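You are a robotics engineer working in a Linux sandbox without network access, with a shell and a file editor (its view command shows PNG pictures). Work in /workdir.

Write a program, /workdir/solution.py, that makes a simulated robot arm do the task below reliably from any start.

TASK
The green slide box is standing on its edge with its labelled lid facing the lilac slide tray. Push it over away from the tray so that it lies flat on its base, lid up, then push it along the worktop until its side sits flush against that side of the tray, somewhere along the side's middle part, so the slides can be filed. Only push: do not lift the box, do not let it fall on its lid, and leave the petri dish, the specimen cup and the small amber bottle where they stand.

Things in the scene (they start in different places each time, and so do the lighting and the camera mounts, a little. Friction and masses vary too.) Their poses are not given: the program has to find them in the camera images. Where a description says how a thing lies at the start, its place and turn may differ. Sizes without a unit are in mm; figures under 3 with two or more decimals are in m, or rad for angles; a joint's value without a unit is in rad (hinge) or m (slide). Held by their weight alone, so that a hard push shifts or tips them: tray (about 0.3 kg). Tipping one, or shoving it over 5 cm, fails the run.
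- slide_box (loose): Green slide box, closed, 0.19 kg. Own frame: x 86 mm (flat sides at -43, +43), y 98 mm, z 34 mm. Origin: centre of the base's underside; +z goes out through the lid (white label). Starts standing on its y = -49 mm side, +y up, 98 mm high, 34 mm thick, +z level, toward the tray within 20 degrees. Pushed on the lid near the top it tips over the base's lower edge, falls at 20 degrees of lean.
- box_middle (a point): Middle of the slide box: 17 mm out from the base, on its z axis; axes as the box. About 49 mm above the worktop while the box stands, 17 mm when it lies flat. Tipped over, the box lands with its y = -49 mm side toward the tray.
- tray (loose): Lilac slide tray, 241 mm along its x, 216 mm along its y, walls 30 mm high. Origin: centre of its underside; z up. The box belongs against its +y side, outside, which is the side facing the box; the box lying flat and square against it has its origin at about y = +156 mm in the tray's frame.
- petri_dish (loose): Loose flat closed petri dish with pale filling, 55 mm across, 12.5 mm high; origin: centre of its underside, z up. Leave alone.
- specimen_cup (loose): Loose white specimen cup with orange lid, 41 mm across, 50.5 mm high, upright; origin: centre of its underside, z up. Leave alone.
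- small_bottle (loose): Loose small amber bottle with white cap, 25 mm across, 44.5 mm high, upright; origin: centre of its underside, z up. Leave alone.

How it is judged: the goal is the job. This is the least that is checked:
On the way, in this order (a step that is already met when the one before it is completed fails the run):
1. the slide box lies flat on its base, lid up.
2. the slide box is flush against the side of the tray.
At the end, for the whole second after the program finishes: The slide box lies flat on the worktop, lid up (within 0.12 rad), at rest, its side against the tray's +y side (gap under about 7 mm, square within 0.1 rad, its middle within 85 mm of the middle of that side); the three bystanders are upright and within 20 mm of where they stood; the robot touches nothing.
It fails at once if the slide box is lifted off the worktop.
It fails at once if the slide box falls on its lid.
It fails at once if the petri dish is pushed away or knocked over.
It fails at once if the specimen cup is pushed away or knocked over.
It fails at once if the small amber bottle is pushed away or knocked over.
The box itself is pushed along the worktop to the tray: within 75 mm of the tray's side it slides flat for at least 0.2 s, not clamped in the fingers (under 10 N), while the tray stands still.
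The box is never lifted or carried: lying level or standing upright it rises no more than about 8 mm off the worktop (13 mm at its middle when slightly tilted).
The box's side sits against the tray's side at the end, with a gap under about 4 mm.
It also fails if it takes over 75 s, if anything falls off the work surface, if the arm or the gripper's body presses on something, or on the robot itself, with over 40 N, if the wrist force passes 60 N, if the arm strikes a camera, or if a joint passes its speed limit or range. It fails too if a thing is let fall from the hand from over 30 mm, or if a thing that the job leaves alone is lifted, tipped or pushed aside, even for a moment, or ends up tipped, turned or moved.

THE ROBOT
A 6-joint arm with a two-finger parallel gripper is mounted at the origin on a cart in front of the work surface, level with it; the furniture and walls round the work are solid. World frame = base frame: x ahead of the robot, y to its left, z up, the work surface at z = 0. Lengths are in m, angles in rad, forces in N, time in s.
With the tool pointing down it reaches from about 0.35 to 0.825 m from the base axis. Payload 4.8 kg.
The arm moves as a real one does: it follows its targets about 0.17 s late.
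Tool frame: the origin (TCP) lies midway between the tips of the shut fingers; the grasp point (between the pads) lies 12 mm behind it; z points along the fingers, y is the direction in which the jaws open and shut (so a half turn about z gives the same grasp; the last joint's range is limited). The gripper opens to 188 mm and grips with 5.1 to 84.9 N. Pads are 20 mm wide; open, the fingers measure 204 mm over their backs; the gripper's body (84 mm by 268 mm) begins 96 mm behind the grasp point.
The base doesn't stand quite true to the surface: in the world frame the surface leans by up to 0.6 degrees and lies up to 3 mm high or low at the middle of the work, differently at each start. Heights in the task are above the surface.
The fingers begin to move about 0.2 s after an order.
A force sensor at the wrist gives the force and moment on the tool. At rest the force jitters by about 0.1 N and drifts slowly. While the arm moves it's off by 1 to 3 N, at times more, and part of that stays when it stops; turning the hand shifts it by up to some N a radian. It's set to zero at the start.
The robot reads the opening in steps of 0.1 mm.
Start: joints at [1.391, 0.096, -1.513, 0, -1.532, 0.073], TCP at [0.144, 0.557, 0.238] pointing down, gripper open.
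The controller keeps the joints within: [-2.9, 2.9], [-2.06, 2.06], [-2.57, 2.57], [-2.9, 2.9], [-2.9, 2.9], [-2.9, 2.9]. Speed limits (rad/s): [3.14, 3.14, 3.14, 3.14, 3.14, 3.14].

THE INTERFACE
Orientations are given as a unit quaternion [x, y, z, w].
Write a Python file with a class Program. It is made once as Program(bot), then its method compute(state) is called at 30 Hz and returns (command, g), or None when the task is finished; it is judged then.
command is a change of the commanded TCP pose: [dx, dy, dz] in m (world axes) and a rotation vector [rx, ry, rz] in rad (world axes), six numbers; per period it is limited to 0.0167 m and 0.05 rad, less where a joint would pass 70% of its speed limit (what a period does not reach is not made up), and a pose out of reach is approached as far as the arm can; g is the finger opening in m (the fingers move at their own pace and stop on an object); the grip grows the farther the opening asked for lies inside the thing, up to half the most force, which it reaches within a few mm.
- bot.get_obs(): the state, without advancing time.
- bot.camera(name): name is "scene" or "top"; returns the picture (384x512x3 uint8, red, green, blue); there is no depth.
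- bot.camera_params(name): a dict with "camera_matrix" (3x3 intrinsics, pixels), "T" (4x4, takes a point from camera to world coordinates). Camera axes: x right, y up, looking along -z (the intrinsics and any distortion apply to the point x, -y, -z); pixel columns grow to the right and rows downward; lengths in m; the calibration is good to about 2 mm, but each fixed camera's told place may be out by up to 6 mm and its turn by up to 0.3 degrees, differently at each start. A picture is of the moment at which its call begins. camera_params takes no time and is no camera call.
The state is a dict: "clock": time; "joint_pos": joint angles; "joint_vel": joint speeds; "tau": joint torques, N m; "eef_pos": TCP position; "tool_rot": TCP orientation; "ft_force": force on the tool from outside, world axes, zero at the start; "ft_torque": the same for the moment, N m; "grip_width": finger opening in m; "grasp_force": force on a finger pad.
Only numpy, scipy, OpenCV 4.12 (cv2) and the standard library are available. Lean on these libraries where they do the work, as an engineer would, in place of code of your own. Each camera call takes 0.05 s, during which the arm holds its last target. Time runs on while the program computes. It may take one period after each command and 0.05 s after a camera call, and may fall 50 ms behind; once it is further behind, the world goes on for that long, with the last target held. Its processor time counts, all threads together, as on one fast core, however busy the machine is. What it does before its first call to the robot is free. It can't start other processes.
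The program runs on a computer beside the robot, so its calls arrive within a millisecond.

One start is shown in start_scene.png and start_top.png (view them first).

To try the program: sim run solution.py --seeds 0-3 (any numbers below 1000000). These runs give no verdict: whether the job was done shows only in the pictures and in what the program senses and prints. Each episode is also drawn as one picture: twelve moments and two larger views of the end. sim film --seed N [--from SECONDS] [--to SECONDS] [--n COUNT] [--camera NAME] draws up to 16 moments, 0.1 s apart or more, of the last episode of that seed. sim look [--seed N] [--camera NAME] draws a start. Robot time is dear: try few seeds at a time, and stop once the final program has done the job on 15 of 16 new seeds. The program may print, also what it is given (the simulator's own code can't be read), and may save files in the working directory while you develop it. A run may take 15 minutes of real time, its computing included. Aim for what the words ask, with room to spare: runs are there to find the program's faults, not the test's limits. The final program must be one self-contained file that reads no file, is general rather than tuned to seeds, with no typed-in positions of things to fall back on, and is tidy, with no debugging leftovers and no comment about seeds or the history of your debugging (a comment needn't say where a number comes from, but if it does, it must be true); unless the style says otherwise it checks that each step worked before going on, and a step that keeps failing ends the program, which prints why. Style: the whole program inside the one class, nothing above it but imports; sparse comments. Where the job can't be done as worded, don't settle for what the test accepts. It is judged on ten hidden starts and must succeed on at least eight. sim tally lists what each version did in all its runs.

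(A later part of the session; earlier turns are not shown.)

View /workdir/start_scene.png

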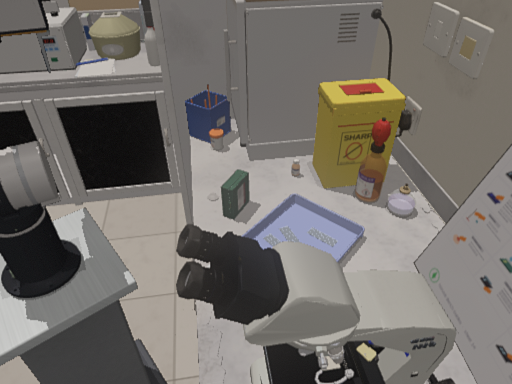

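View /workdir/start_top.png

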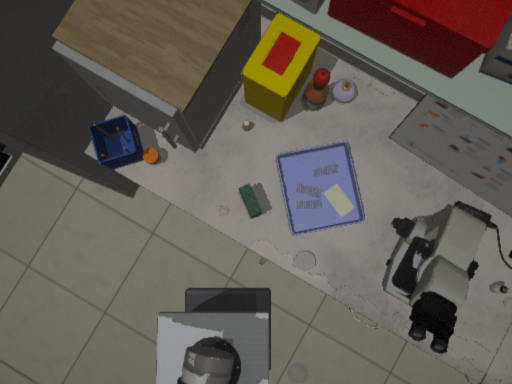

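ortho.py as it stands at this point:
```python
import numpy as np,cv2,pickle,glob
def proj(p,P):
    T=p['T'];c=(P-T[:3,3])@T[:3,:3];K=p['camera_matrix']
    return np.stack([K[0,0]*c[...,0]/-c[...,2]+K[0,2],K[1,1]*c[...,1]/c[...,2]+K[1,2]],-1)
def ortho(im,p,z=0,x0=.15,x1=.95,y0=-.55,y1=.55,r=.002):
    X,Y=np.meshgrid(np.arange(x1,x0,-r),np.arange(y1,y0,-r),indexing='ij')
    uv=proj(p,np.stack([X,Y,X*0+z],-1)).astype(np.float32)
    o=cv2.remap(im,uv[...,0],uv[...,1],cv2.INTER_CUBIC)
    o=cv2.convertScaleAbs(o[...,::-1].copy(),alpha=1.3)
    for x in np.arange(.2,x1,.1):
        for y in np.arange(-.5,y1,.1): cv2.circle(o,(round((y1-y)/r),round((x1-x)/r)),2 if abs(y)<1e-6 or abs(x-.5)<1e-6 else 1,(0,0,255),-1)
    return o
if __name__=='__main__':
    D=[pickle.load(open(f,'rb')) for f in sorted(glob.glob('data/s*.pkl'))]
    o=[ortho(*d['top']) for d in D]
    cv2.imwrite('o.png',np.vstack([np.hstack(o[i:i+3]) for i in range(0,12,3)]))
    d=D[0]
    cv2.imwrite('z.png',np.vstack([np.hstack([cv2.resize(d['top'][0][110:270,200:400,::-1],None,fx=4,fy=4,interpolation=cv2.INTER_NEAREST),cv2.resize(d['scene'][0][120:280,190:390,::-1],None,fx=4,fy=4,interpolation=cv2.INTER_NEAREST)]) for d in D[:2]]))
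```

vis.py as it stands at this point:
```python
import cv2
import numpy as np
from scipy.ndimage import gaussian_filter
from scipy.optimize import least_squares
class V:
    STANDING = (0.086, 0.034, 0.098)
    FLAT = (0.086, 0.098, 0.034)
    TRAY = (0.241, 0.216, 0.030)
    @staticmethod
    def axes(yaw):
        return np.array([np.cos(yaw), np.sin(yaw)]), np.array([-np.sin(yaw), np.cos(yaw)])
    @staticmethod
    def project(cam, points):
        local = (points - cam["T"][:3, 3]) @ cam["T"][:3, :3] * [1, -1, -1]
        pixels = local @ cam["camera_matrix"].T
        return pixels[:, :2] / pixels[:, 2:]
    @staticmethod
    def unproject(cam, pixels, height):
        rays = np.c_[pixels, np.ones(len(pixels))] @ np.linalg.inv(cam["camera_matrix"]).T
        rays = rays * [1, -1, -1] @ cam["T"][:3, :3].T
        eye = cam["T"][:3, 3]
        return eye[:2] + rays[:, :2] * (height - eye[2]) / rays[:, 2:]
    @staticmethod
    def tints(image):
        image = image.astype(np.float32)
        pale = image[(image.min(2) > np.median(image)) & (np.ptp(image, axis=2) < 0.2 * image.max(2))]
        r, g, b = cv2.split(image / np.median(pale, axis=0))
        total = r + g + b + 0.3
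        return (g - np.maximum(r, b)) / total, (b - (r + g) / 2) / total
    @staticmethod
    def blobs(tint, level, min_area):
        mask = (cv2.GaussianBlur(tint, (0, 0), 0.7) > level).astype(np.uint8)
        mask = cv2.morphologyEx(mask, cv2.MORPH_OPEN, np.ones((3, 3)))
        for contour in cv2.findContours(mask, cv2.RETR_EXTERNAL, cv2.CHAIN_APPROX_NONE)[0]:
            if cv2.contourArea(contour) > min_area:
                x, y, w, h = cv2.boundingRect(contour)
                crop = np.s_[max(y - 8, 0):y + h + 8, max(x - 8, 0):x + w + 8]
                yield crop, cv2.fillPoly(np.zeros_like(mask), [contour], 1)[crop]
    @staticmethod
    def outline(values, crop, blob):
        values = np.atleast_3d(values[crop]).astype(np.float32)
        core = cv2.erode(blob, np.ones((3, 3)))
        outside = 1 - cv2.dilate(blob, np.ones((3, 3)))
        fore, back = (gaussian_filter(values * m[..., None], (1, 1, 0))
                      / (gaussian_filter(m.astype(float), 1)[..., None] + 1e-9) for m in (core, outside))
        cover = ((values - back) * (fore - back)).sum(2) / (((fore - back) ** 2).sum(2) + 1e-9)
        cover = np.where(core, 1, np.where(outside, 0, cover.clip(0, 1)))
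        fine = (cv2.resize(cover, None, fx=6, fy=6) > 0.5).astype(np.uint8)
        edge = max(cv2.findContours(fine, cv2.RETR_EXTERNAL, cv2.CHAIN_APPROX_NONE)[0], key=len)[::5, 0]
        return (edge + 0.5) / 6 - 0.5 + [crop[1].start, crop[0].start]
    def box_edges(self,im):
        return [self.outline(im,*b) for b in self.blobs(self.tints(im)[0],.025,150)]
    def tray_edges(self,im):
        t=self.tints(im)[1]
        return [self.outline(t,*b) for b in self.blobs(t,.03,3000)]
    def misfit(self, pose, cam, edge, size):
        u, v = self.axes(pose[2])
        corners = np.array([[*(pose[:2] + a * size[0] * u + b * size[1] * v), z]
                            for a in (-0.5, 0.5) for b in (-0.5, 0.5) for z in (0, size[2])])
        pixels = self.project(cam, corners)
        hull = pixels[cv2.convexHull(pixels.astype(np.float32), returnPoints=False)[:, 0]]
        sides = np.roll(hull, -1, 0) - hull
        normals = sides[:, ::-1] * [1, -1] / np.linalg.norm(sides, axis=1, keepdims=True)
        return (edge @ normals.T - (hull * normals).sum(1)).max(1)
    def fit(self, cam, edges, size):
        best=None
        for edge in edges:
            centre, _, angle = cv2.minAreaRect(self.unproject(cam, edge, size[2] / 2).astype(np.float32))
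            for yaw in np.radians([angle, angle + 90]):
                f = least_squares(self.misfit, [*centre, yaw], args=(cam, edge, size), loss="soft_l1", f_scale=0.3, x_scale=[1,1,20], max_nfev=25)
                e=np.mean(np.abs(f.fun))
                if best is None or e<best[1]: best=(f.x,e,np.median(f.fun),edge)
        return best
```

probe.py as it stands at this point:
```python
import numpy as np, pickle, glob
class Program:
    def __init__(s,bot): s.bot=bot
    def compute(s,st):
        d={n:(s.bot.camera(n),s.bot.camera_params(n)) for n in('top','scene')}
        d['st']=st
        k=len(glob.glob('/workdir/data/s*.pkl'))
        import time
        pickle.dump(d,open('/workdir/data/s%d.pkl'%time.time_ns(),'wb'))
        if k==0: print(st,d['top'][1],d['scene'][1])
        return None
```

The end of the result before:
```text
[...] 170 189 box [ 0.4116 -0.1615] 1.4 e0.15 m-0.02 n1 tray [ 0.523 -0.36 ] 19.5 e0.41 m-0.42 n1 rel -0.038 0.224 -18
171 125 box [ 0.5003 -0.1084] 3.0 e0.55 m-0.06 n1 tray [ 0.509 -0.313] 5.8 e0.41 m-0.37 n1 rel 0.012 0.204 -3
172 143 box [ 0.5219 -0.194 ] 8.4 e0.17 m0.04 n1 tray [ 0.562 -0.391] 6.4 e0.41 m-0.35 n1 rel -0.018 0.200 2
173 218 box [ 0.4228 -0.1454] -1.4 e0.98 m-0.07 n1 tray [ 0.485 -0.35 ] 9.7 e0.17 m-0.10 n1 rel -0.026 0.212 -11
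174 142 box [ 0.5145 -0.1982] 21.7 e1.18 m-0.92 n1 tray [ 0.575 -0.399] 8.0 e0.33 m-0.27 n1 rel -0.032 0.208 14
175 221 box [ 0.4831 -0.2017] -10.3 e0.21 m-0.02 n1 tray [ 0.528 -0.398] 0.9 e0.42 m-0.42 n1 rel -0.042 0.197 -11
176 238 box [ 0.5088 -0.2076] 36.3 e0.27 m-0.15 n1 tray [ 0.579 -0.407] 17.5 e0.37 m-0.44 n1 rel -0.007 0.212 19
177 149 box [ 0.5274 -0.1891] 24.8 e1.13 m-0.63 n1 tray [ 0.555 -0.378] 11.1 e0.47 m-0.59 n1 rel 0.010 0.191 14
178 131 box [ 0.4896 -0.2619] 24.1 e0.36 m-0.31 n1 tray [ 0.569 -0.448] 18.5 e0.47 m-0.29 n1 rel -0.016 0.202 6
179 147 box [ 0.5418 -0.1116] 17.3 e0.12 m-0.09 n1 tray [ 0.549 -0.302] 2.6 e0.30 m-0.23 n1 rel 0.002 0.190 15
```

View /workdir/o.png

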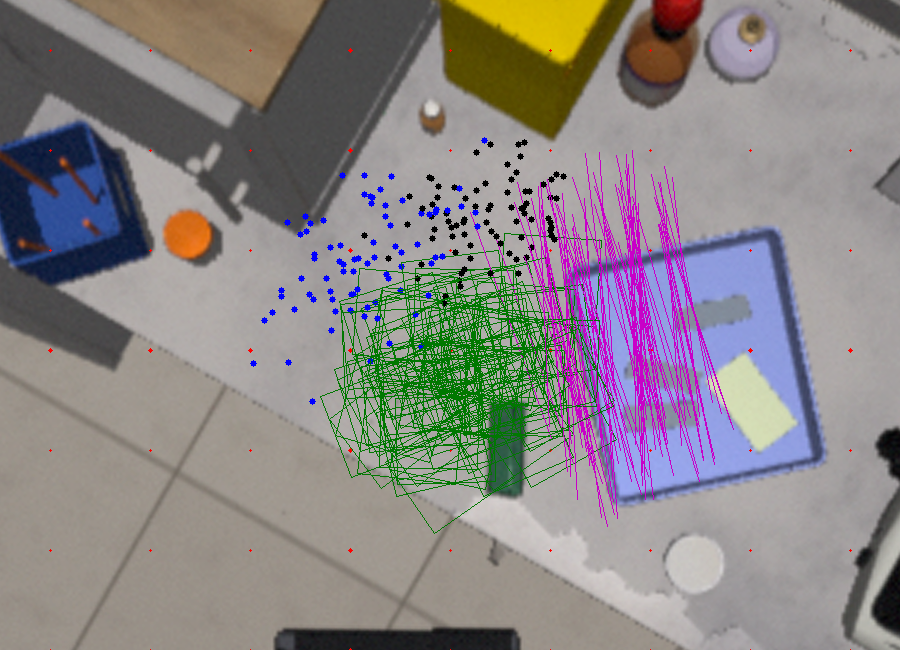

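```bash
cd /workdir; cat > clear.py <<'E'
import numpy as np,cv2
from scipy.spatial.transform import Rotation as R
S=np.load('surv.npy');S=np.vstack([S,[.5207,-.0614,.3,.562,-.277,.08,7]])
cab=np.float32([[.62,.047],[.85,-.085],[1,.3],[.77,.31],[.65,.10],[.617,.118],[.612,.105],[.638,.085]])*1000
bin_=np.float32([[.712,-.203],[.775,-.093],[.93,-.18],[.87,-.29]])*1000
g=np.array([[a,b,c] for a in np.linspace(-.042,.042,9) for b in np.linspace(-.134,.134,21) for c in (.108,.17)])
def cl(p,yaw,lean,pitch):
    P=(R.from_euler('z',yaw)*R.from_euler('x',pitch)*R.from_euler('y',-lean)).apply(g[:,[1,0,2]])[:,:2]+p
    return [min(-cv2.pointPolygonTest(o,tuple(map(float,q*1000)),True) for q in P) for o in(cab,bin_)]
for ml,pi in((0,0),(20,0),(25,0),(30,0),(25,10),(30,10)):
    r=[]
    for s in S:
        n=np.array([-np.sin(s[2]),np.cos(s[2])]);p=s[:2]+(.115+.03)*n
        lean=np.clip(np.arcsin((np.linalg.norm(s[:2]+.066*n)-.35)/.33),0,np.radians(ml))
        n=np.array([-np.sin(s[5]),np.cos(s[5])]);u=np.array([n[1],-n[0]]);e=s[3:5]+n*.216+u*((s[:2]-s[3:5])@u)
        r.append([cl(p,s[2],lean,np.radians(pi))[0],min(cl(e,s[5],lean,np.radians(pi))),s[6]])
    r=np.array(r);i=np.argsort(r[:,0])[:6];print(ml,pi,r[i,0].round(),r[i,2],np.sort(r[:,1])[:3].round())
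E
python3 clear.py
cat > solution.py <<'E'
import cv2
import numpy as np
from scipy.ndimage import gaussian_filter
from scipy.optimize import least_squares
from scipy.spatial.transform import Rotation


class Program:
    """Tips the slide box onto its base, then pushes it flush against the tray.

    A planar pose is (x, y, yaw); its y axis points away from the tray.
    """

    PERIOD = 1 / 30
    STANDING = (0.086, 0.034, 0.098)
    FLAT = (0.086, 0.098, 0.034)
    TRAY = (0.241, 0.216, 0.030)
    PAD_WIDTH = 0.020
    FINGER_THICKNESS = 0.008

    TRAVEL_HEIGHT = 0.14
    LOOKOUT = (0.36, 0.24, 0.16)  # here the arm is out of the top camera's way
    TIP_HEIGHT = 0.080
    PUSH_OPENING = 0.032
    FLOOR_CLEARANCE = 0.007
    STANDOFF = 0.020
    MAX_LEAN = np.radians(28)
    STAGING_GAP = 0.018
    FLUSH_GAP = 0.002
    FORCE_LIMIT = 15.0

    class Failure(Exception):
        pass

    def __init__(self, bot):
        self.bot = bot
        self.camera = bot.camera_params("top")
        self.opening = 0.0
        self.state = self.pos = self.rot = None
        self.script = self.job()

    def compute(self, state):
        self.state = state
        try:
            return next(self.script), self.opening
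        except StopIteration:
            print("Done: the box lies lid up, flush against the tray.")
        except self.Failure as reason:
            print(f"Stopped: {reason}.")
        return None

    # The job

    def job(self):
        yield from self.settle()
        box, standing, tray = yield from self.look()
        for _ in range(3):
            if not standing:
                break
            yield from self.tip(box)
            box, standing, tray = yield from self.look()
        if standing:
            raise self.Failure("the box does not tip over")

        # How far the fingers really reach is learnt from where each push leaves the box.
        bias = 0.0
        for attempt in range(5):
            along, gap, skew = self.relation(box, tray)
            if gap < self.FLUSH_GAP and abs(skew) < 0.05:
                break
            if attempt == 4 or self.state["clock"] > 60:
                raise self.Failure(f"the box stays {gap * 1000:.0f} mm and {skew:.2f} rad off the tray")
            goal_gap = self.STAGING_GAP if attempt == 0 else -0.001
            aimed = yield from self.push(box, tray, goal_gap, bias)
            box, standing, tray = yield from self.look()
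            if standing:
                raise self.Failure("the box no longer lies flat")
            bias += np.clip((box[:2] - aimed[:2]) @ self.axes(aimed[2])[1], -0.015, 0.015)
        if abs(along) > 0.08:
            raise self.Failure("the box is not at the middle part of the tray's side")

    def tip(self, box):
        across, away = self.axes(box[2])
        lean = self.lean(box)
        rot = self.hand(box[2], lean, jaws_across=False)
        thickness = self.STANDING[1]
        pivot = np.r_[box[:2] + away * (thickness / 2 - self.FINGER_THICKNESS), 0]
        hinge = np.r_[-across, 0]
        touch = np.r_[-away * thickness, self.TIP_HEIGHT]
        start = pivot + touch - np.r_[away * self.STANDOFF, 0]
        self.opening = 0.0
        yield from self.descend(start, rot)
        yield from self.move(pivot + touch, rot, 0.04)
        # The fingertip follows the lid round the base's lower edge, well past the balance point.
        yield from self.follow(
            lambda s: (pivot + Rotation.from_rotvec(hinge * s * np.radians(36)).apply(touch), rot), 1.8)
        yield from self.settle()
        yield from self.withdraw()

    def push(self, box, tray, goal_gap, bias):
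        """Pushes with two spread fingers along an arc that ends square to the tray."""
        along, gap, skew = self.relation(box, tray)
        across, away = self.axes(tray[2])
        distance = max(gap - goal_gap, 0.001)
        lean = self.lean(box)
        half_span = self.PUSH_OPENING / 2 + self.FINGER_THICKNESS
        height = self.FLOOR_CLEARANCE + half_span * np.sin(lean)
        behind = self.FLAT[1] / 2 + self.PAD_WIDTH / 2 - bias

        def box_at(s):
            drift = distance * np.tan(skew) * (s - s * s / 2)
            return np.r_[box[:2] + across * drift - away * distance * s, tray[2] + skew * (1 - s)]

        def hand_at(s, back=0.0):
            pose = box_at(s)
            tcp = pose[:2] + self.axes(pose[2])[1] * (behind + back)
            return np.r_[tcp, height], self.hand(pose[2], lean, jaws_across=True)

        self.opening = self.PUSH_OPENING
        yield from self.descend(*hand_at(0, self.STANDOFF))
        yield from self.move(*hand_at(0), 0.03)
        yield from self.follow(hand_at, 1.0 + distance / 0.04)
        yield from self.settle()
        yield from self.move(*hand_at(1, 0.012), 0.04)
        yield from self.withdraw()
        return box_at(1)

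    def relation(self, box, tray):
        """The flat box's place along the tray's side, its gap to it and its skew."""
        across, away = self.axes(tray[2])
        offset = box[:2] - tray[:2]
        return offset @ across, offset @ away - (self.TRAY[1] + self.FLAT[1]) / 2, box[2] - tray[2]

    # Motion

    @staticmethod
    def axes(yaw):
        return np.array([np.cos(yaw), np.sin(yaw)]), np.array([-np.sin(yaw), np.cos(yaw)])

    def lean(self, box):
        """Leaning back keeps the wide hand off the furniture; near the base there is no room for it."""
        return np.clip((np.linalg.norm(box[:2]) - 0.37) / 0.28, 0, self.MAX_LEAN)

    @staticmethod
    def hand(yaw, lean, jaws_across):
        return Rotation.from_euler("ZYZX", [0]) if False else (
            Rotation.from_euler("ZY", [yaw, -lean]) * Rotation.from_euler("ZX", [np.pi / 2 * jaws_across, np.pi]))

    def descend(self, pos, rot):
        yield from self.move(np.r_[pos[:2], self.TRAVEL_HEIGHT], rot, 0.25)
        yield from self.settle()
        yield from self.move(np.r_[pos[:2], self.TRAVEL_HEIGHT], rot, 0.25)
        if abs(self.state["grip_width"] - self.opening) > 0.005:
            raise self.Failure("the fingers did not reach their opening")
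        yield from self.move(pos, rot, 0.10)
        yield from self.hold(0.2)

    def withdraw(self):
        yield from self.move(np.r_[self.pos[:2], self.TRAVEL_HEIGHT], self.rot, 0.2)
        yield from self.move(np.array(self.LOOKOUT), self.hand(0, 0, jaws_across=True), 0.25)
        yield from self.settle()

    def move(self, pos, rot, speed):
        start, start_rot = self.pos, self.rot
        turn = (rot * start_rot.inv()).as_rotvec()
        duration = max(np.linalg.norm(pos - start) / speed, np.linalg.norm(turn) / 0.85, 0.1)
        yield from self.follow(
            lambda s: (start + (pos - start) * s, Rotation.from_rotvec(turn * s) * start_rot), duration)

    def follow(self, path, duration):
        steps = int(np.ceil(duration / self.PERIOD))
        rest = self.state["ft_force"].copy()
        for t in np.arange(1, steps + 1) / steps:
            if np.linalg.norm(self.state["ft_force"] - rest) > self.FORCE_LIMIT:
                raise self.Failure("the hand met an obstacle")
            pos, rot = path(t * t * (3 - 2 * t))
            command = np.r_[pos - self.pos, (rot * self.rot.inv()).as_rotvec()]
            self.pos, self.rot = pos, rot
            yield command

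    def hold(self, duration):
        for _ in range(round(duration / self.PERIOD)):
            yield np.zeros(6)

    def settle(self):
        yield from self.hold(0.45)
        self.pos = np.array(self.state["eef_pos"])
        self.rot = Rotation.from_quat(self.state["tool_rot"])

    # Vision

    def look(self):
        """Returns the box's pose, whether it stands, and the tray's pose."""
        for _ in range(3):
            image = np.mean([self.bot.camera("top") for _ in range(3)], axis=0).astype(np.float32)
            green, lilac = self.tints(image)
            trays = [self.fit(self.outline(lilac, *blob), self.TRAY) for blob in self.blobs(lilac, 0.03, 3000)]
            edges = [self.outline(image, *blob) for blob in self.blobs(green, 0.025, 150)]
            boxes = [(*self.fit(edge, size), size) for edge in edges for size in (self.STANDING, self.FLAT)]
            yield np.zeros(6)
            if not (trays and boxes):
                continue
            tray_error, tray = min(trays, key=lambda fit: fit[0])
            box_error, box, size = min(boxes, key=lambda fit: fit[0])
            if max(tray_error, box_error) > 2:
                continue
            if (box[:2] - tray[:2]) @ self.axes(tray[2])[1] < 0:
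                tray[2] += np.pi
            tray[2] = (tray[2] + np.pi) % (2 * np.pi) - np.pi
            box[2] = tray[2] + (box[2] - tray[2] + np.pi / 2) % np.pi - np.pi / 2
            return box, size == self.STANDING, tray
        raise self.Failure("the box and the tray cannot both be found")

E
python3 - <<'E'
v=open('/workdir/vis.py').read()
s=open('/workdir/solution.py').read()
s=s.replace('''Rotation.from_euler("ZYZX", [0]) if False else (
            Rotation.from_euler("ZY", [yaw, -lean]) * Rotation.from_euler("ZX", [np.pi / 2 * jaws_across, np.pi]))''','''Rotation.from_euler("ZY", [yaw, -lean]) * Rotation.from_euler("ZX", [np.pi / 2 * jaws_across, np.pi])''')
part=v[v.index('    @staticmethod\n    def tints'):v.index('    def box_edges')].replace('\n    @static','\n\n    @static').replace("        image = image.astype(np.float32)\n","")
s+=part+'''
    def fit(self, edge, size):
        """Fits a block resting on the worktop to an outline; returns the error in pixels and the pose."""
        centre, _, angle = cv2.minAreaRect(self.unproject(edge, size[2] / 2).astype(np.float32))
        fits = [least_squares(self.misfit, [*centre, yaw], args=(edge, size), loss="soft_l1",
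                              f_scale=0.3, x_scale=[1, 1, 20], max_nfev=25)
                for yaw in np.radians([angle, angle + 90])]
        best = min(fits, key=lambda fit: fit.cost)
        return np.abs(best.fun).mean(), best.x

    def misfit(self, pose, edge, size):
        u, v = self.axes(pose[2])
        pixels = self.project(np.array([[*(pose[:2] + a * size[0] * u + b * size[1] * v), z]
                                        for a in (-0.5, 0.5) for b in (-0.5, 0.5) for z in (0, size[2])]))
        hull = pixels[cv2.convexHull(pixels.astype(np.float32), returnPoints=False)[:, 0]]
        sides = np.roll(hull, -1, 0) - hull
        normals = sides[:, ::-1] * [1, -1] / np.linalg.norm(sides, axis=1, keepdims=True)
        return (edge @ normals.T - (hull * normals).sum(1)).max(1)

    def project(self, points):
        pose, matrix = self.camera["T"], self.camera["camera_matrix"]
        pixels = ((points - pose[:3, 3]) @ pose[:3, :3] * [1, -1, -1]) @ matrix.T
        return pixels[:, :2] / pixels[:, 2:]

    def unproject(self, pixels, height):
        pose, matrix = self.camera["T"], self.camera["camera_matrix"]
        rays = (np.c_[pixels, np.ones(len(pixels))] @ np.linalg.inv(matrix).T * [1, -1, -1]) @ pose[:3, :3].T
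        return pose[:2, 3] + rays[:, :2] * (height - pose[2, 3]) / rays[:, 2:]
'''
open('/workdir/solution.py','w').write(s)
E
cat > mkdbg.py <<'E'
s=open('solution.py').read().replace('class Program:','class Base:')
s+='''

import pickle,time
class Program(Base):
    def __init__(s,bot):
        super().__init__(bot); s.log=[]; s.ims=[]; s.shots=[]; s.id=time.time_ns()
    def compute(s,st):
        r=super().compute(st)
        s.log.append((st,s.pos,None if s.rot is None else s.rot.as_quat()))
        if r is None:
            pickle.dump(dict(log=s.log,ims=s.ims,shots=s.shots,cam=s.camera,scam=s.bot.camera_params('scene')),open('/workdir/data/r%d.pkl'%s.id,'wb'))
            print('id',s.id,'qmax',np.abs([l[0]['joint_pos'] for l in s.log]).max(0).round(2))
        return r
    def look(s):
        r=yield from super().look()
        b,st,t=r[:3]; s.ims.append((s.bot.camera('top'),s.bot.camera('scene'),b,t))
        a,g,k=s.relation(b,t)
        print('t%.1f st%d box %s %.1f tray %s %.1f along %.1f gap %.1f skew %.1f'%(s.state['clock'],st,(b[:2]*1e3).round(1),np.degrees(b[2]),(t[:2]*1e3).round(1),np.degrees(t[2]),a*1e3,g*1e3,np.degrees(k)))
        return r
    def settle(s):
        p=s.pos
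        yield from super().settle()
        if p is not None and s.pos[2]<.1:
            s.shots.append((s.bot.camera('scene'),s.state))
        if p is not None and np.linalg.norm(s.pos-p)>.0007: print('   settle err',((s.pos-p)*1e3).round(1))
'''
open('dbg.py','w').write(s)
E
python3 mkdbg.py; sim run dbg.py --seeds 1
```

```text
0 0 [-35. -11.  -8.  -6.  -6.  -2.] [161. 109. 138. 179. 141. 171.] [22. 24. 28.]
20 0 [-8. 13. 15. 17. 21. 31.] [161. 141. 139. 109. 140. 104.] [60. 67. 69.]
25 0 [ 1. 21. 22. 24. 30. 38.] [161. 139. 141. 109. 140. 104.] [68. 78. 80.]
30 0 [14. 32. 34. 34. 40. 44.] [161. 139. 109. 141. 140. 104.] [71. 86. 90.]
25 10 [15. 44. 45. 45. 46. 46.] [161. 141. 139. 138. 179. 109.] [73. 80. 82.]
30 10 [22. 52. 52. 56. 56. 57.] [161. 141. 139. 109. 138. 171.] [87. 94. 94.]
seed 1: ran (32.38 s)
  peaks (forces smoothed over 0.04 s; joint_speed as a share of its limit): {'wrist_N': 3.31, 'joint_speed': 0.54}
  printed:
    t0.7 st1 box [ 492.8 -119.4] 15.3 tray [ 583.5 -299.9] 19.0 along -27.0 gap 43.2 skew -3.7
       settle err [ 2.4 -1.9  3. ]
    t10.8 st0 box [473.2 -50.8] 15.0 tray [ 583.5 -299.9] 18.9 along -23.5 gap 114.5 skew -3.9
       settle err [ 0.5 -2.   0.2]
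       settle err [-0.1  1.5 -0.3]
    t21.5 st0 box [ 498.3 -132.7] 18.7 tray [ 583.5 -299.9] 18.9 along -26.3 gap 28.8 skew -0.3
       settle err [-0.7 -0.  -0.3]
       settle err [1.  0.7 0.1]
       settle err [-0.3 -1.   0.1]
    t31.0 st0 box [ 508.4 -161.6] 18.9 tray [ 584.  -300.8] 18.9 along -26.5 gap -0.9 skew -0.0
    Done: the box lies lid up, flush against the tray.
    id 1799217579186861011 qmax [1.39 0.76 2.45 0.46 1.53 2.58]
seed 1 drawn, picture: /workdir/pics/film_13_1.png
1 run
```

View /workdir/pics/film_13_1.png

```bash
cd /workdir; sim tally; cat > show.py <<'E'
import pickle,glob,sys,numpy as np,cv2
from ortho import proj
f=sys.argv[1] if len(sys.argv)>1 else sorted(glob.glob('data/r*'))[-1]
d=pickle.load(open(f,'rb'))
def crop(im,c,w,k):
    return cv2.resize(cv2.getRectSubPix(im[...,::-1].copy(),(w,w),(float(round(c[0]))+.5,float(round(c[1]))+.5)),None,fx=k,fy=k,interpolation=cv2.INTER_CUBIC)
r1=[crop(im,proj(d['scam'],st['eef_pos']+[0,0,.04]),130,4) for im,st in d['shots'][:3]]
r2=[crop(t,proj(d['cam'],np.r_[b[:2],.02]),65,8) for t,s,b,tr in d['ims'][-3:]]
cv2.imwrite('z.png',np.vstack([np.hstack(r1),np.hstack(r2)]))
for st,p,q in d['log'][::6]:
    print('%.1f'%st['clock'],(st['eef_pos']*1e3).round(1),st['ft_force'].round(1),st['joint_pos'].round(2),round(st['grip_width'],3))
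E
python3 show.py
```

View /workdir/z.png

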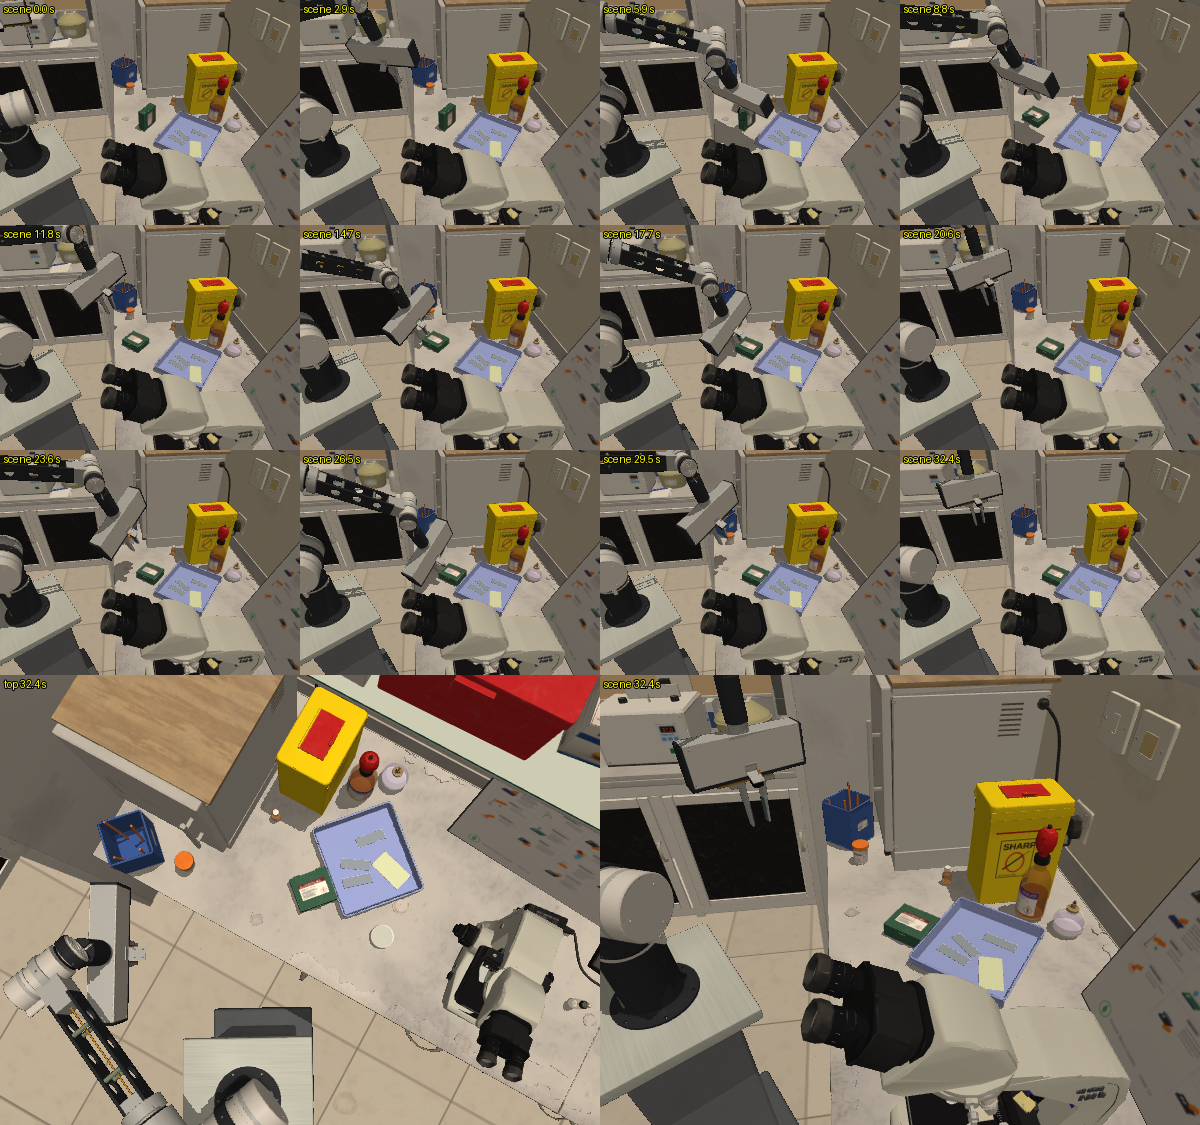

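```text
version 1, probe.py: 12 runs, on seeds 0-11; peak wrist force 2 N, highest fall 0 mm, largest shift of a thing to be left alone 0 mm
version 2, dbg.py: 1 runs, on seeds 1; peak wrist force 3 N, highest fall 10 mm, largest shift of a thing to be left alone 0 mm
The program as it stands hasn't run.
0.0 [141.1 558.7 235.3] [0. 0. 0.] [ 1.39  0.1  -1.51  0.   -1.53  0.07] 0.188
0.2 [141.2 558.7 235.4] [-0.1 -0.  -0.1] [ 1.39  0.1  -1.51  0.   -1.53  0.07] 0.188
0.4 [141.1 558.7 235.4] [ 0.1  0.  -0. ] [ 1.39  0.1  -1.51  0.   -1.53  0.07] 0.15
0.8 [141.1 558.7 235.4] [-0.   0.1  0.1] [ 1.39  0.1  -1.51  0.   -1.53  0.07] 0.041
1.1 [142.8 554.8 237.4] [-1.3  0.7  1.1] [ 1.39  0.09 -1.52  0.   -1.53  0.08] 0.002
1.2 [153.9 535.3 235.7] [-0.   0.8  0.2] [ 1.37  0.04 -1.58 -0.01 -1.51  0.08] 0.0
1.4 [169.7 504.8 232.2] [ 1.2  1.5 -0.5] [ 1.34 -0.05 -1.67 -0.02 -1.48  0.1 ] 0.0
1.6 [190.5 462.3 227.2] [-1.   2.5 -0.4] [ 1.29 -0.15 -1.78 -0.03 -1.46  0.11] 0.0
1.9 [215.4 410.5 220.9] [0.5 1.1 2.8] [ 1.22 -0.28 -1.91 -0.05 -1.43  0.11] 0.0
2.0 [244.3 353.5 213.5] [-0.5  0.6  0.3] [ 1.12 -0.42 -2.03 -0.06 -1.41  0.1 ] 0.0
2.2 [275.6 291.7 205.4] [ 1.7  1.1 -1. ] [ 0.98 -0.55 -2.14 -0.07 -1.39  0.05] 0.0
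2.5 [309.5 226.2 196.9] [-0.4 -1.4  0.4] [ 0.8  -0.67 -2.23 -0.06 -1.36 -0.04] 0.0
2.6 [342.2 160.9 187.7] [0.4 0.5 1. ] [ 0.57 -0.74 -2.29 -0.02 -1.32 -0.18] 0.0
2.9 [374.8  96.9 181.2] [ 0.4 -0.6 -0.9] [ 0.32 -0.76 -2.31  0.04 -1.27 -0.34] 0.0
3.0 [403.7  34.9 170.8] [-1.1 -1.6 -2.1] [ 0.09 -0.72 -2.31  0.12 -1.21 -0.5 ] 0.0
3.2 [430.9 -23.5 160.4] [ 0.6  1.4 -1.4] [-0.11 -0.63 -2.28  0.19 -1.15 -0.64] 0.0
3.5 [455.6 -73.2 154.1] [-0.5 -0.   0.8] [-0.25 -0.54 -2.24  0.26 -1.09 -0.74] 0.0
3.6 [ 475.8 -114.1  148.8] [-0.3 -0.2 -1.8] [-0.35 -0.45 -2.2   0.31 -1.05 -0.81] 0.0
3.9 [ 489.9 -145.9  144.5] [-1.  -0.7 -1.3] [-0.42 -0.38 -2.16  0.34 -1.02 -0.85] 0.0
4.0 [ 502.1 -161.5  143.2] [-0.3  0.3 -0.2] [-0.45 -0.33 -2.13  0.37 -1.   -0.87] 0.0
4.2 [ 506.1 -164.6  142.9] [-0.5 -0.2 -0.5] [-0.46 -0.32 -2.12  0.38 -0.99 -0.87] 0.0
4.5 [ 507.  -164.7  143. ] [-0.9  0.1 -0.4] [-0.46 -0.32 -2.12  0.38 -0.99 -0.87] 0.0
4.7 [ 507.5 -164.3  143.1] [-0.7 -0.  -0.2] [-0.46 -0.32 -2.12  0.38 -0.99 -0.88] 0.0
4.8 [ 507.2 -164.1  136.9] [-0.   0.1  1.1] [-0.46 -0.32 -2.13  0.38 -0.98 -0.88] 0.0
5.0 [ 505.7 -163.2  112.1] [-1.6 -0.  -0.2] [-0.46 -0.29 -2.16  0.4  -0.93 -0.91] 0.0
5.2 [ 504.9 -162.9   87.9] [-0.6  0.8 -2. ] [-0.46 -0.27 -2.19  0.41 -0.89 -0.93] 0.0
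5.5 [ 505.1 -163.1   81. ] [-0.6 -0.1 -0.1] [-0.46 -0.26 -2.19  0.42 -0.87 -0.94] 0.0
5.7 [ 504.  -162.3   78.7] [ 0.  -0.8 -0.9] [-0.46 -0.26 -2.2   0.42 -0.87 -0.94] 0.0
5.8 [ 501.7 -153.5   78.7] [-0.7 -0.1 -0.3] [-0.44 -0.28 -2.21  0.41 -0.87 -0.92] 0.0
6.0 [ 500.2 -145.6   80. ] [-0.5 -0.6  0.8] [-0.42 -0.3  -2.23  0.4  -0.86 -0.9 ] 0.0
6.2 [ 499.6 -142.9   80.6] [-0.9 -0.2  0.5] [-0.42 -0.31 -2.23  0.4  -0.86 -0.89] 0.0
6.5 [ 498.8 -139.2   82. ] [-0.5 -0.2 -0.6] [-0.41 -0.32 -2.24  0.4  -0.86 -0.88] 0.0
6.7 [ 497.3 -133.    84.1] [-0.3 -0.4 -0.2] [-0.39 -0.33 -2.25  0.39 -0.87 -0.86] 0.0
6.8 [ 494.8 -125.1   85.8] [-0.5  0.5 -0.7] [-0.38 -0.35 -2.26  0.38 -0.87 -0.84] 0.0
7.0 [ 492.3 -116.4   86.8] [ 0.1 -0.1 -0.5] [-0.36 -0.37 -2.27  0.37 -0.87 -0.81] 0.0
7.2 [ 489.3 -107.6   86.6] [-0.7 -0.2 -0.4] [-0.34 -0.39 -2.29  0.36 -0.87 -0.78] 0.0
7.5 [ 487.5 -100.4   86.2] [-0.6  0.1  0.3] [-0.32 -0.41 -2.3   0.35 -0.86 -0.76] 0.0
7.7 [486.8 -93.6  85.6] [-0.6 -0.2 -0.1] [-0.3  -0.42 -2.31  0.35 -0.86 -0.74] 0.0
7.8 [485.9 -91.7  85. ] [-0.6  0.2 -0. ] [-0.3  -0.42 -2.31  0.34 -0.86 -0.74] 0.0
8.1 [485.7 -91.8  84.8] [-0.4  0.  -0. ] [-0.3  -0.43 -2.32  0.34 -0.86 -0.73] 0.0
8.3 [485.6 -92.   84.8] [-0.3 -0.1  0.2] [-0.3  -0.43 -2.32  0.34 -0.86 -0.73] 0.0
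8.5 [482.6 -91.4  93.6] [-1.3  0.2 -3.3] [-0.3  -0.44 -2.31  0.33 -0.89 -0.72] 0.0
8.7 [485.3 -91.9 130.8] [-0.2 -0.5  0.7] [-0.29 -0.48 -2.26  0.31 -0.95 -0.69] 0.0
8.9 [479.8 -80.7 138.2] [-1.2 -1.7 -1.4] [-0.27 -0.49 -2.25  0.29 -0.99 -0.69] 0.0
9.1 [468.  -46.8 141.2] [-0.8 -1.8 -0.6] [-0.18 -0.51 -2.25  0.25 -1.04 -0.72] 0.0
9.3 [450.    3.4 144.4] [ 0.7  0.4 -0. ] [-0.04 -0.53 -2.24  0.19 -1.11 -0.74] 0.0
9.5 [428.7  61.6 150.1] [-0.7 -0.3 -1. ] [ 0.14 -0.52 -2.22  0.13 -1.19 -0.77] 0.0
9.7 [406.  121.3 154. ] [ 0.9 -0.5  1. ] [ 0.33 -0.47 -2.17  0.07 -1.26 -0.79] 0.0
9.9 [383.7 178.3 157.4] [-1.   1.4 -0.1] [ 0.5  -0.39 -2.1   0.04 -1.33 -0.83] 0.0
10.1 [367.6 218.8 159.8] [1.6 0.9 0.1] [ 0.62 -0.32 -2.04  0.01 -1.37 -0.86] 0.0
10.3 [359.6 239.1 160.8] [1.1 0.4 0.2] [ 0.68 -0.27 -2.    0.   -1.4  -0.88] 0.0
10.5 [359.4 240.5 160.3] [0.6 0.2 0.2] [ 0.69 -0.26 -2.    0.   -1.4  -0.89] 0.0
10.8 [359.6 240.5 160. ] [0.3 0.4 0.2] [ 0.69 -0.26 -1.99 -0.   -1.41 -0.89] 0.0
11.2 [362.4 237.8 160.2] [ 0.2  1.1 -0.1] [ 0.68 -0.26 -2.   -0.   -1.4  -0.9 ] 0.0
11.3 [378.2 207.  157.7] [0.7 3.2 0.3] [ 0.62 -0.33 -2.06 -0.03 -1.35 -0.99] 0.03
11.6 [401.3 148.1 152.5] [-0.4 -0.5  1.8] [ 0.49 -0.44 -2.16 -0.05 -1.27 -1.18] 0.032
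11.8 [428.7  84.2 146.8] [ 0.3 -1.3  0.5] [ 0.31 -0.53 -2.24 -0.02 -1.16 -1.44] 0.032
11.9 [447.6  34.2 142.3] [ 1.4 -4.   1. ] [ 0.15 -0.57 -2.29  0.03 -1.08 -1.67] 0.032
12.2 [452.8  22.5 141. ] [ 0.2  0.1 -0. ] [ 0.1  -0.57 -2.3   0.06 -1.05 -1.74] 0.032
12.3 [453.2  23.4 140.3] [0.2 0.2 0.2] [ 0.1  -0.58 -2.3   0.07 -1.05 -1.75] 0.032
12.6 [453.1  24.1 139.9] [0.2 0.1 0.9] [ 0.1  -0.58 -2.3   0.07 -1.05 -1.76] 0.032
12.8 [453.1  26.  136.8] [-0.5 -0.1  1.2] [ 0.1  -0.58 -2.31  0.07 -1.04 -1.76] 0.032
12.9 [453.3  26.8 122.1] [0.6 0.6 1.5] [ 0.1  -0.57 -2.33  0.07 -1.01 -1.76] 0.032
13.2 [453.   27.   96.2] [-0.1  1.2  1.1] [ 0.1  -0.55 -2.37  0.07 -0.95 -1.77] 0.032
13.3 [452.9  27.1  67.4] [ 0.8  0.  -0.2] [ 0.1  -0.52 -2.4   0.08 -0.88 -1.77] 0.032
13.6 [452.7  27.1  40.9] [-0.   0.7  0.5] [ 0.1  -0.48 -2.43  0.08 -0.82 -1.78] 0.032
13.8 [452.6  27.1  22.3] [ 0.8  0.2 -0.1] [ 0.1  -0.45 -2.45  0.09 -0.77 -1.79] 0.032
13.9 [452.8  27.1  16.4] [-0.1  0.6 -0.2] [ 0.1  -0.44 -2.45  0.09 -0.76 -1.79] 0.032
14.2 [452.8  27.4  15.6] [0.4 0.7 0.3] [ 0.1  -0.44 -2.45  0.09 -0.75 -1.79] 0.032
14.3 [451.4  25.2  12.8] [-0.6  0.4  0. ] [ 0.09 -0.43 -2.45  0.1  -0.75 -1.81] 0.032
14.6 [455.   15.6  14.1] [-0.1  0.7 -0. ] [ 0.06 -0.42 -2.44  0.11 -0.75 -1.84] 0.032
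14.8 [457.6   8.9  15.2] [0.5 0.  0. ] [ 0.04 -0.42 -2.44  0.12 -0.75 -1.86] 0.032
14.9 [458.4   7.1  15.6] [-0.2  0.4  0. ] [ 0.04 -0.42 -2.44  0.12 -0.75 -1.87] 0.032
15.2 [458.8   4.9  15.6] [-0.1 -0.1  0.2] [ 0.03 -0.41 -2.43  0.13 -0.75 -1.88] 0.032
15.3 [459.5   1.3  15.6] [0.4 0.1 0.1] [ 0.02 -0.41 -2.43  0.14 -0.76 -1.9 ] 0.032
15.6 [460.5  -3.5  15.5] [-0.4  1.   0.4] [ 0.   -0.4  -2.42  0.15 -0.76 -1.93] 0.032
15.8 [461.9  -9.5  15.5] [-0.3  1.6 -0.4] [-0.02 -0.39 -2.42  0.16 -0.76 -1.96] 0.032
15.9 [463.5 -16.5  15.5] [-0.1  0.7  0.4] [-0.04 -0.38 -2.41  0.17 -0.76 -2.  ] 0.032
16.1 [465.4 -24.1  15.5] [-0.2  0.8  0.2] [-0.07 -0.37 -2.4   0.19 -0.76 -2.04] 0.032
16.4 [467.4 -32.   15.5] [-0.4  0.7  0.3] [-0.09 -0.36 -2.39  0.2  -0.77 -2.08] 0.032
16.6 [469.4 -40.2  15.5] [-0.3  0.9 -0.1] [-0.12 -0.34 -2.37  0.22 -0.77 -2.12] 0.032
16.8 [471.6 -48.3  15.5] [-0.5  1.1  0.5] [-0.14 -0.33 -2.36  0.23 -0.77 -2.16] 0.032
16.9 [473.7 -56.1  15.5] [-0.2  0.8  0.7] [-0.17 -0.31 -2.35  0.25 -0.78 -2.2 ] 0.032
17.1 [475.7 -63.4  15.5] [ 0.2  1.5 -0.1] [-0.19 -0.3  -2.34  0.26 -0.78 -2.23] 0.032
17.4 [477.5 -70.1  15.5] [ 0.1  0.5 -1. ] [-0.21 -0.28 -2.33  0.27 -0.79 -2.26] 0.032
17.6 [479.2 -75.8  15.5] [ 0.1  1.1 -0.7] [-0.22 -0.27 -2.32  0.28 -0.79 -2.29] 0.032
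17.8 [480.5 -80.4  15.5] [-0.2  1.2 -0.1] [-0.23 -0.26 -2.31  0.28 -0.79 -2.31] 0.032
17.9 [481.5 -83.7  15.5] [-0.1  1.  -0.4] [-0.24 -0.25 -2.3   0.29 -0.79 -2.32] 0.032
18.1 [482.  -85.4  15.5] [-0.   0.8 -0.3] [-0.25 -0.25 -2.3   0.29 -0.79 -2.33] 0.032
18.4 [482.1 -85.7  15.5] [ 0.   0.6 -0.1] [-0.25 -0.25 -2.3   0.29 -0.79 -2.33] 0.032
18.6 [482.1 -85.8  15.5] [-0.1  0.7 -0.2] [-0.25 -0.25 -2.3   0.29 -0.79 -2.33] 0.032
18.8 [482.3 -85.5  15.8] [ 0.1  0.2 -0.5] [-0.25 -0.25 -2.3   0.29 -0.79 -2.32] 0.032
19.0 [479.5 -80.7  17.1] [ 0.3  0.5 -1.4] [-0.23 -0.27 -2.31  0.28 -0.79 -2.29] 0.032
19.2 [474.9 -76.   37.6] [-0.9 -0.1 -1.5] [-0.23 -0.31 -2.3   0.26 -0.85 -2.27] 0.032
19.4 [476.9 -75.9  89.9] [ 0.9 -1.1  0.3] [-0.22 -0.38 -2.25  0.24 -0.96 -2.23] 0.032
19.6 [477.6 -76.1 129.6] [-0.1 -0.4  2.1] [-0.22 -0.41 -2.2   0.23 -1.04 -2.2 ] 0.032
19.8 [473.8 -65.1 139.8] [ 1.6 -1.4 -0.2] [-0.18 -0.43 -2.19  0.2  -1.07 -2.14] 0.032
20.0 [461.3 -26.  145.2] [-0.2 -0.9  0.2] [-0.06 -0.47 -2.2   0.12 -1.11 -1.94] 0.032
20.2 [438.2  33.5 146.5] [0.2 1.9 0.2] [ 0.14 -0.49 -2.21  0.04 -1.18 -1.65] 0.032
20.4 [412.5 101.6 151.4] [-0.7 -0.3 -0.7] [ 0.35 -0.46 -2.17 -0.01 -1.26 -1.36] 0.032
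20.6 [387.6 167.1 155.8] [-1.2  0.1 -0.8] [ 0.53 -0.39 -2.11 -0.02 -1.33 -1.12] 0.032
20.8 [369.4 214.6 159.2] [-0.2  0.3 -0.1] [ 0.64 -0.31 -2.04 -0.02 -1.38 -0.97] 0.032
21.0 [361.  237.6 160.4] [0.2 1.5 0.2] [ 0.68 -0.27 -2.   -0.   -1.4  -0.9 ] 0.032
21.2 [360.1 240.2 160.3] [ 0.4  0.1 -0.3] [ 0.69 -0.26 -2.   -0.   -1.4  -0.89] 0.032
21.6 [359.7 240.5 160. ] [0.3 0.2 0.1] [ 0.69 -0.26 -1.99 -0.   -1.41 -0.89] 0.032
21.9 [362.6 237.9 160.2] [-0.2  1.2  1.3] [ 0.68 -0.27 -2.   -0.   -1.4  -0.9 ] 0.032
22.1 [374.5 207.1 158.4] [0.9 0.5 0.5] [ 0.62 -0.33 -2.06 -0.02 -1.36 -0.98] 0.032
22.2 [392.9 151.8 155. ] [1.9 0.9 0.5] [ 0.5  -0.43 -2.14 -0.03 -1.3  -1.16] 0.032
22.4 [418.6  85.  150.7] [ 1.  -0.   0.6] [ 0.31 -0.53 -2.23 -0.01 -1.2  -1.42] 0.032
22.6 [443.   19.8 145.9] [-0.6 -1.7  1.8] [ 0.08 -0.57 -2.27  0.08 -1.11 -1.75] 0.032
22.9 [461.8 -38.8 142.9] [ 1.4 -0.9  0.2] [-0.13 -0.56 -2.28  0.2  -1.04 -2.06] 0.032
23.1 [469.5 -67.2 137.9] [ 0.3 -0.3 -0.5] [-0.24 -0.53 -2.28  0.29 -1.01 -2.24] 0.032
23.2 [473.6 -70.7 138.8] [0.2 0.1 0.2] [-0.26 -0.52 -2.27  0.31 -1.   -2.27] 0.032
23.4 [475.9 -68.2 139.8] [0.2 0.4 0.3] [-0.26 -0.52 -2.27  0.32 -1.   -2.27] 0.032
23.6 [477.1 -68.4 140.2] [-0.3  0.8  0.2] [-0.26 -0.52 -2.27  0.32 -0.99 -2.28] 0.032
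23.9 [479.9 -69.7 136.3] [ 0.4 -0.1  1.3] [-0.26 -0.51 -2.28  0.32 -0.98 -2.28] 0.032
24.1 [478.2 -69.2 114.1] [-0.   0.9  0.5] [-0.26 -0.49 -2.3   0.32 -0.94 -2.3 ] 0.032
24.2 [477.7 -68.4  86. ] [ 0.5 -0.1  1.4] [-0.26 -0.46 -2.34  0.34 -0.88 -2.33] 0.032
24.4 [477.7 -67.8  57.4] [ 0.4 -0.1  0.7] [-0.26 -0.42 -2.37  0.36 -0.81 -2.36] 0.032
24.6 [477.6 -67.1  33.5] [ 0.   1.3 -0.8] [-0.26 -0.38 -2.39  0.38 -0.76 -2.39] 0.032
24.9 [477.4 -67.5  20.8] [0.2 0.2 0.1] [-0.26 -0.36 -2.4   0.4  -0.73 -2.41] 0.032
25.1 [477.6 -68.2  18.9] [0.2 0.3 0.2] [-0.26 -0.36 -2.4   0.4  -0.72 -2.41] 0.032
25.2 [476.1 -70.6  16. ] [-0.4  0.7  0.2] [-0.27 -0.35 -2.4   0.4  -0.72 -2.42] 0.032
25.4 [480.  -78.5  17.2] [0.1 0.  0.2] [-0.29 -0.33 -2.38  0.42 -0.73 -2.45] 0.032
25.6 [482.8 -85.3  18. ] [0.1 0.2 0. ] [-0.31 -0.32 -2.37  0.42 -0.73 -2.47] 0.032
25.9 [483.4 -87.3  18.1] [ 0.3  1.1 -0.2] [-0.31 -0.31 -2.36  0.43 -0.73 -2.48] 0.032
26.1 [484.3 -89.2  18.3] [ 0.5  0.7 -0. ] [-0.32 -0.31 -2.36  0.43 -0.73 -2.49] 0.032
26.2 [485.4 -92.4  18.4] [ 0.4  0.7 -0.6] [-0.33 -0.3  -2.35  0.43 -0.74 -2.5 ] 0.032
26.4 [486.8 -96.6  18.4] [-0.3  0.8 -0.5] [-0.34 -0.29 -2.34  0.44 -0.74 -2.51] 0.032
26.6 [ 488.3 -101.3   18.4] [-0.1  0.6  0.1] [-0.35 -0.28 -2.34  0.45 -0.74 -2.53] 0.032
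26.9 [ 489.9 -106.    18.5] [-0.6  0.7  0. ] [-0.36 -0.27 -2.33  0.45 -0.74 -2.55] 0.032
27.1 [ 491.2 -110.5   18.5] [-0.2  1.2  0.2] [-0.37 -0.26 -2.32  0.46 -0.75 -2.56] 0.032
27.2 [ 492.3 -113.8   18.4] [-0.1  0.7  0.1] [-0.38 -0.25 -2.31  0.46 -0.75 -2.57] 0.032
27.4 [ 493.  -114.4   18.4] [-0.9  1.3  0.4] [-0.38 -0.24 -2.31  0.46 -0.75 -2.57] 0.032
27.6 [ 493.2 -114.6   18.4] [-1.1  1.2  0.5] [-0.38 -0.24 -2.31  0.46 -0.75 -2.57] 0.032
27.9 [ 493.3 -114.6   18.4] [-0.9  1.3  0.5] [-0.38 -0.24 -2.31  0.46 -0.75 -2.58] 0.032
28.1 [ 493.2 -114.6   18.5] [ 0.3  1.2 -1.1] [-0.38 -0.24 -2.31  0.46 -0.75 -2.57] 0.032
28.3 [ 489.3 -109.6   18.9] [ 0.1  0.4 -0.7] [-0.37 -0.26 -2.32  0.46 -0.75 -2.55] 0.032
28.5 [ 485.3 -105.3   33.4] [ 0.7  1.  -1.6] [-0.36 -0.3  -2.32  0.43 -0.79 -2.51] 0.032
28.7 [ 486.8 -105.1   82.2] [-0.5 -0.4 -0.3] [-0.36 -0.37 -2.28  0.39 -0.89 -2.45] 0.032
28.9 [ 487.8 -105.5  126.2] [ 0.4 -0.2  2.2] [-0.36 -0.42 -2.23  0.37 -0.97 -2.4 ] 0.032
29.1 [ 484.7 -100.3  138.4] [ 0.4  0.7 -1.6] [-0.33 -0.44 -2.22  0.34 -1.   -2.35] 0.032
29.3 [475.1 -68.6 144.3] [-0.5 -1.1 -0.5] [-0.22 -0.49 -2.24  0.25 -1.03 -2.17] 0.032
29.5 [456.1 -12.4 147.4] [-0.2  0.5 -1.5] [-0.03 -0.54 -2.25  0.13 -1.09 -1.87] 0.032
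29.7 [429.7  53.1 148.5] [ 2.2  0.5 -0.2] [ 0.2  -0.54 -2.24  0.03 -1.17 -1.55] 0.032
29.9 [403.9 122.4 153. ] [ 0.8 -1.2 -0.3] [ 0.41 -0.47 -2.18 -0.02 -1.26 -1.27] 0.032
30.1 [381.7 180.2 156.9] [ 0.1  1.6 -0.3] [ 0.56 -0.38 -2.1  -0.03 -1.34 -1.06] 0.032
30.3 [365.6 221.8 159.4] [0.7 1.8 0.7] [ 0.65 -0.3  -2.03 -0.01 -1.38 -0.94] 0.032
30.5 [360.  238.  160.3] [0.7 0.8 0. ] [ 0.68 -0.27 -2.   -0.   -1.4  -0.89] 0.032
30.7 [359.7 239.  160.2] [ 0.3  0.4 -0. ] [ 0.68 -0.26 -2.   -0.   -1.41 -0.89] 0.032
```

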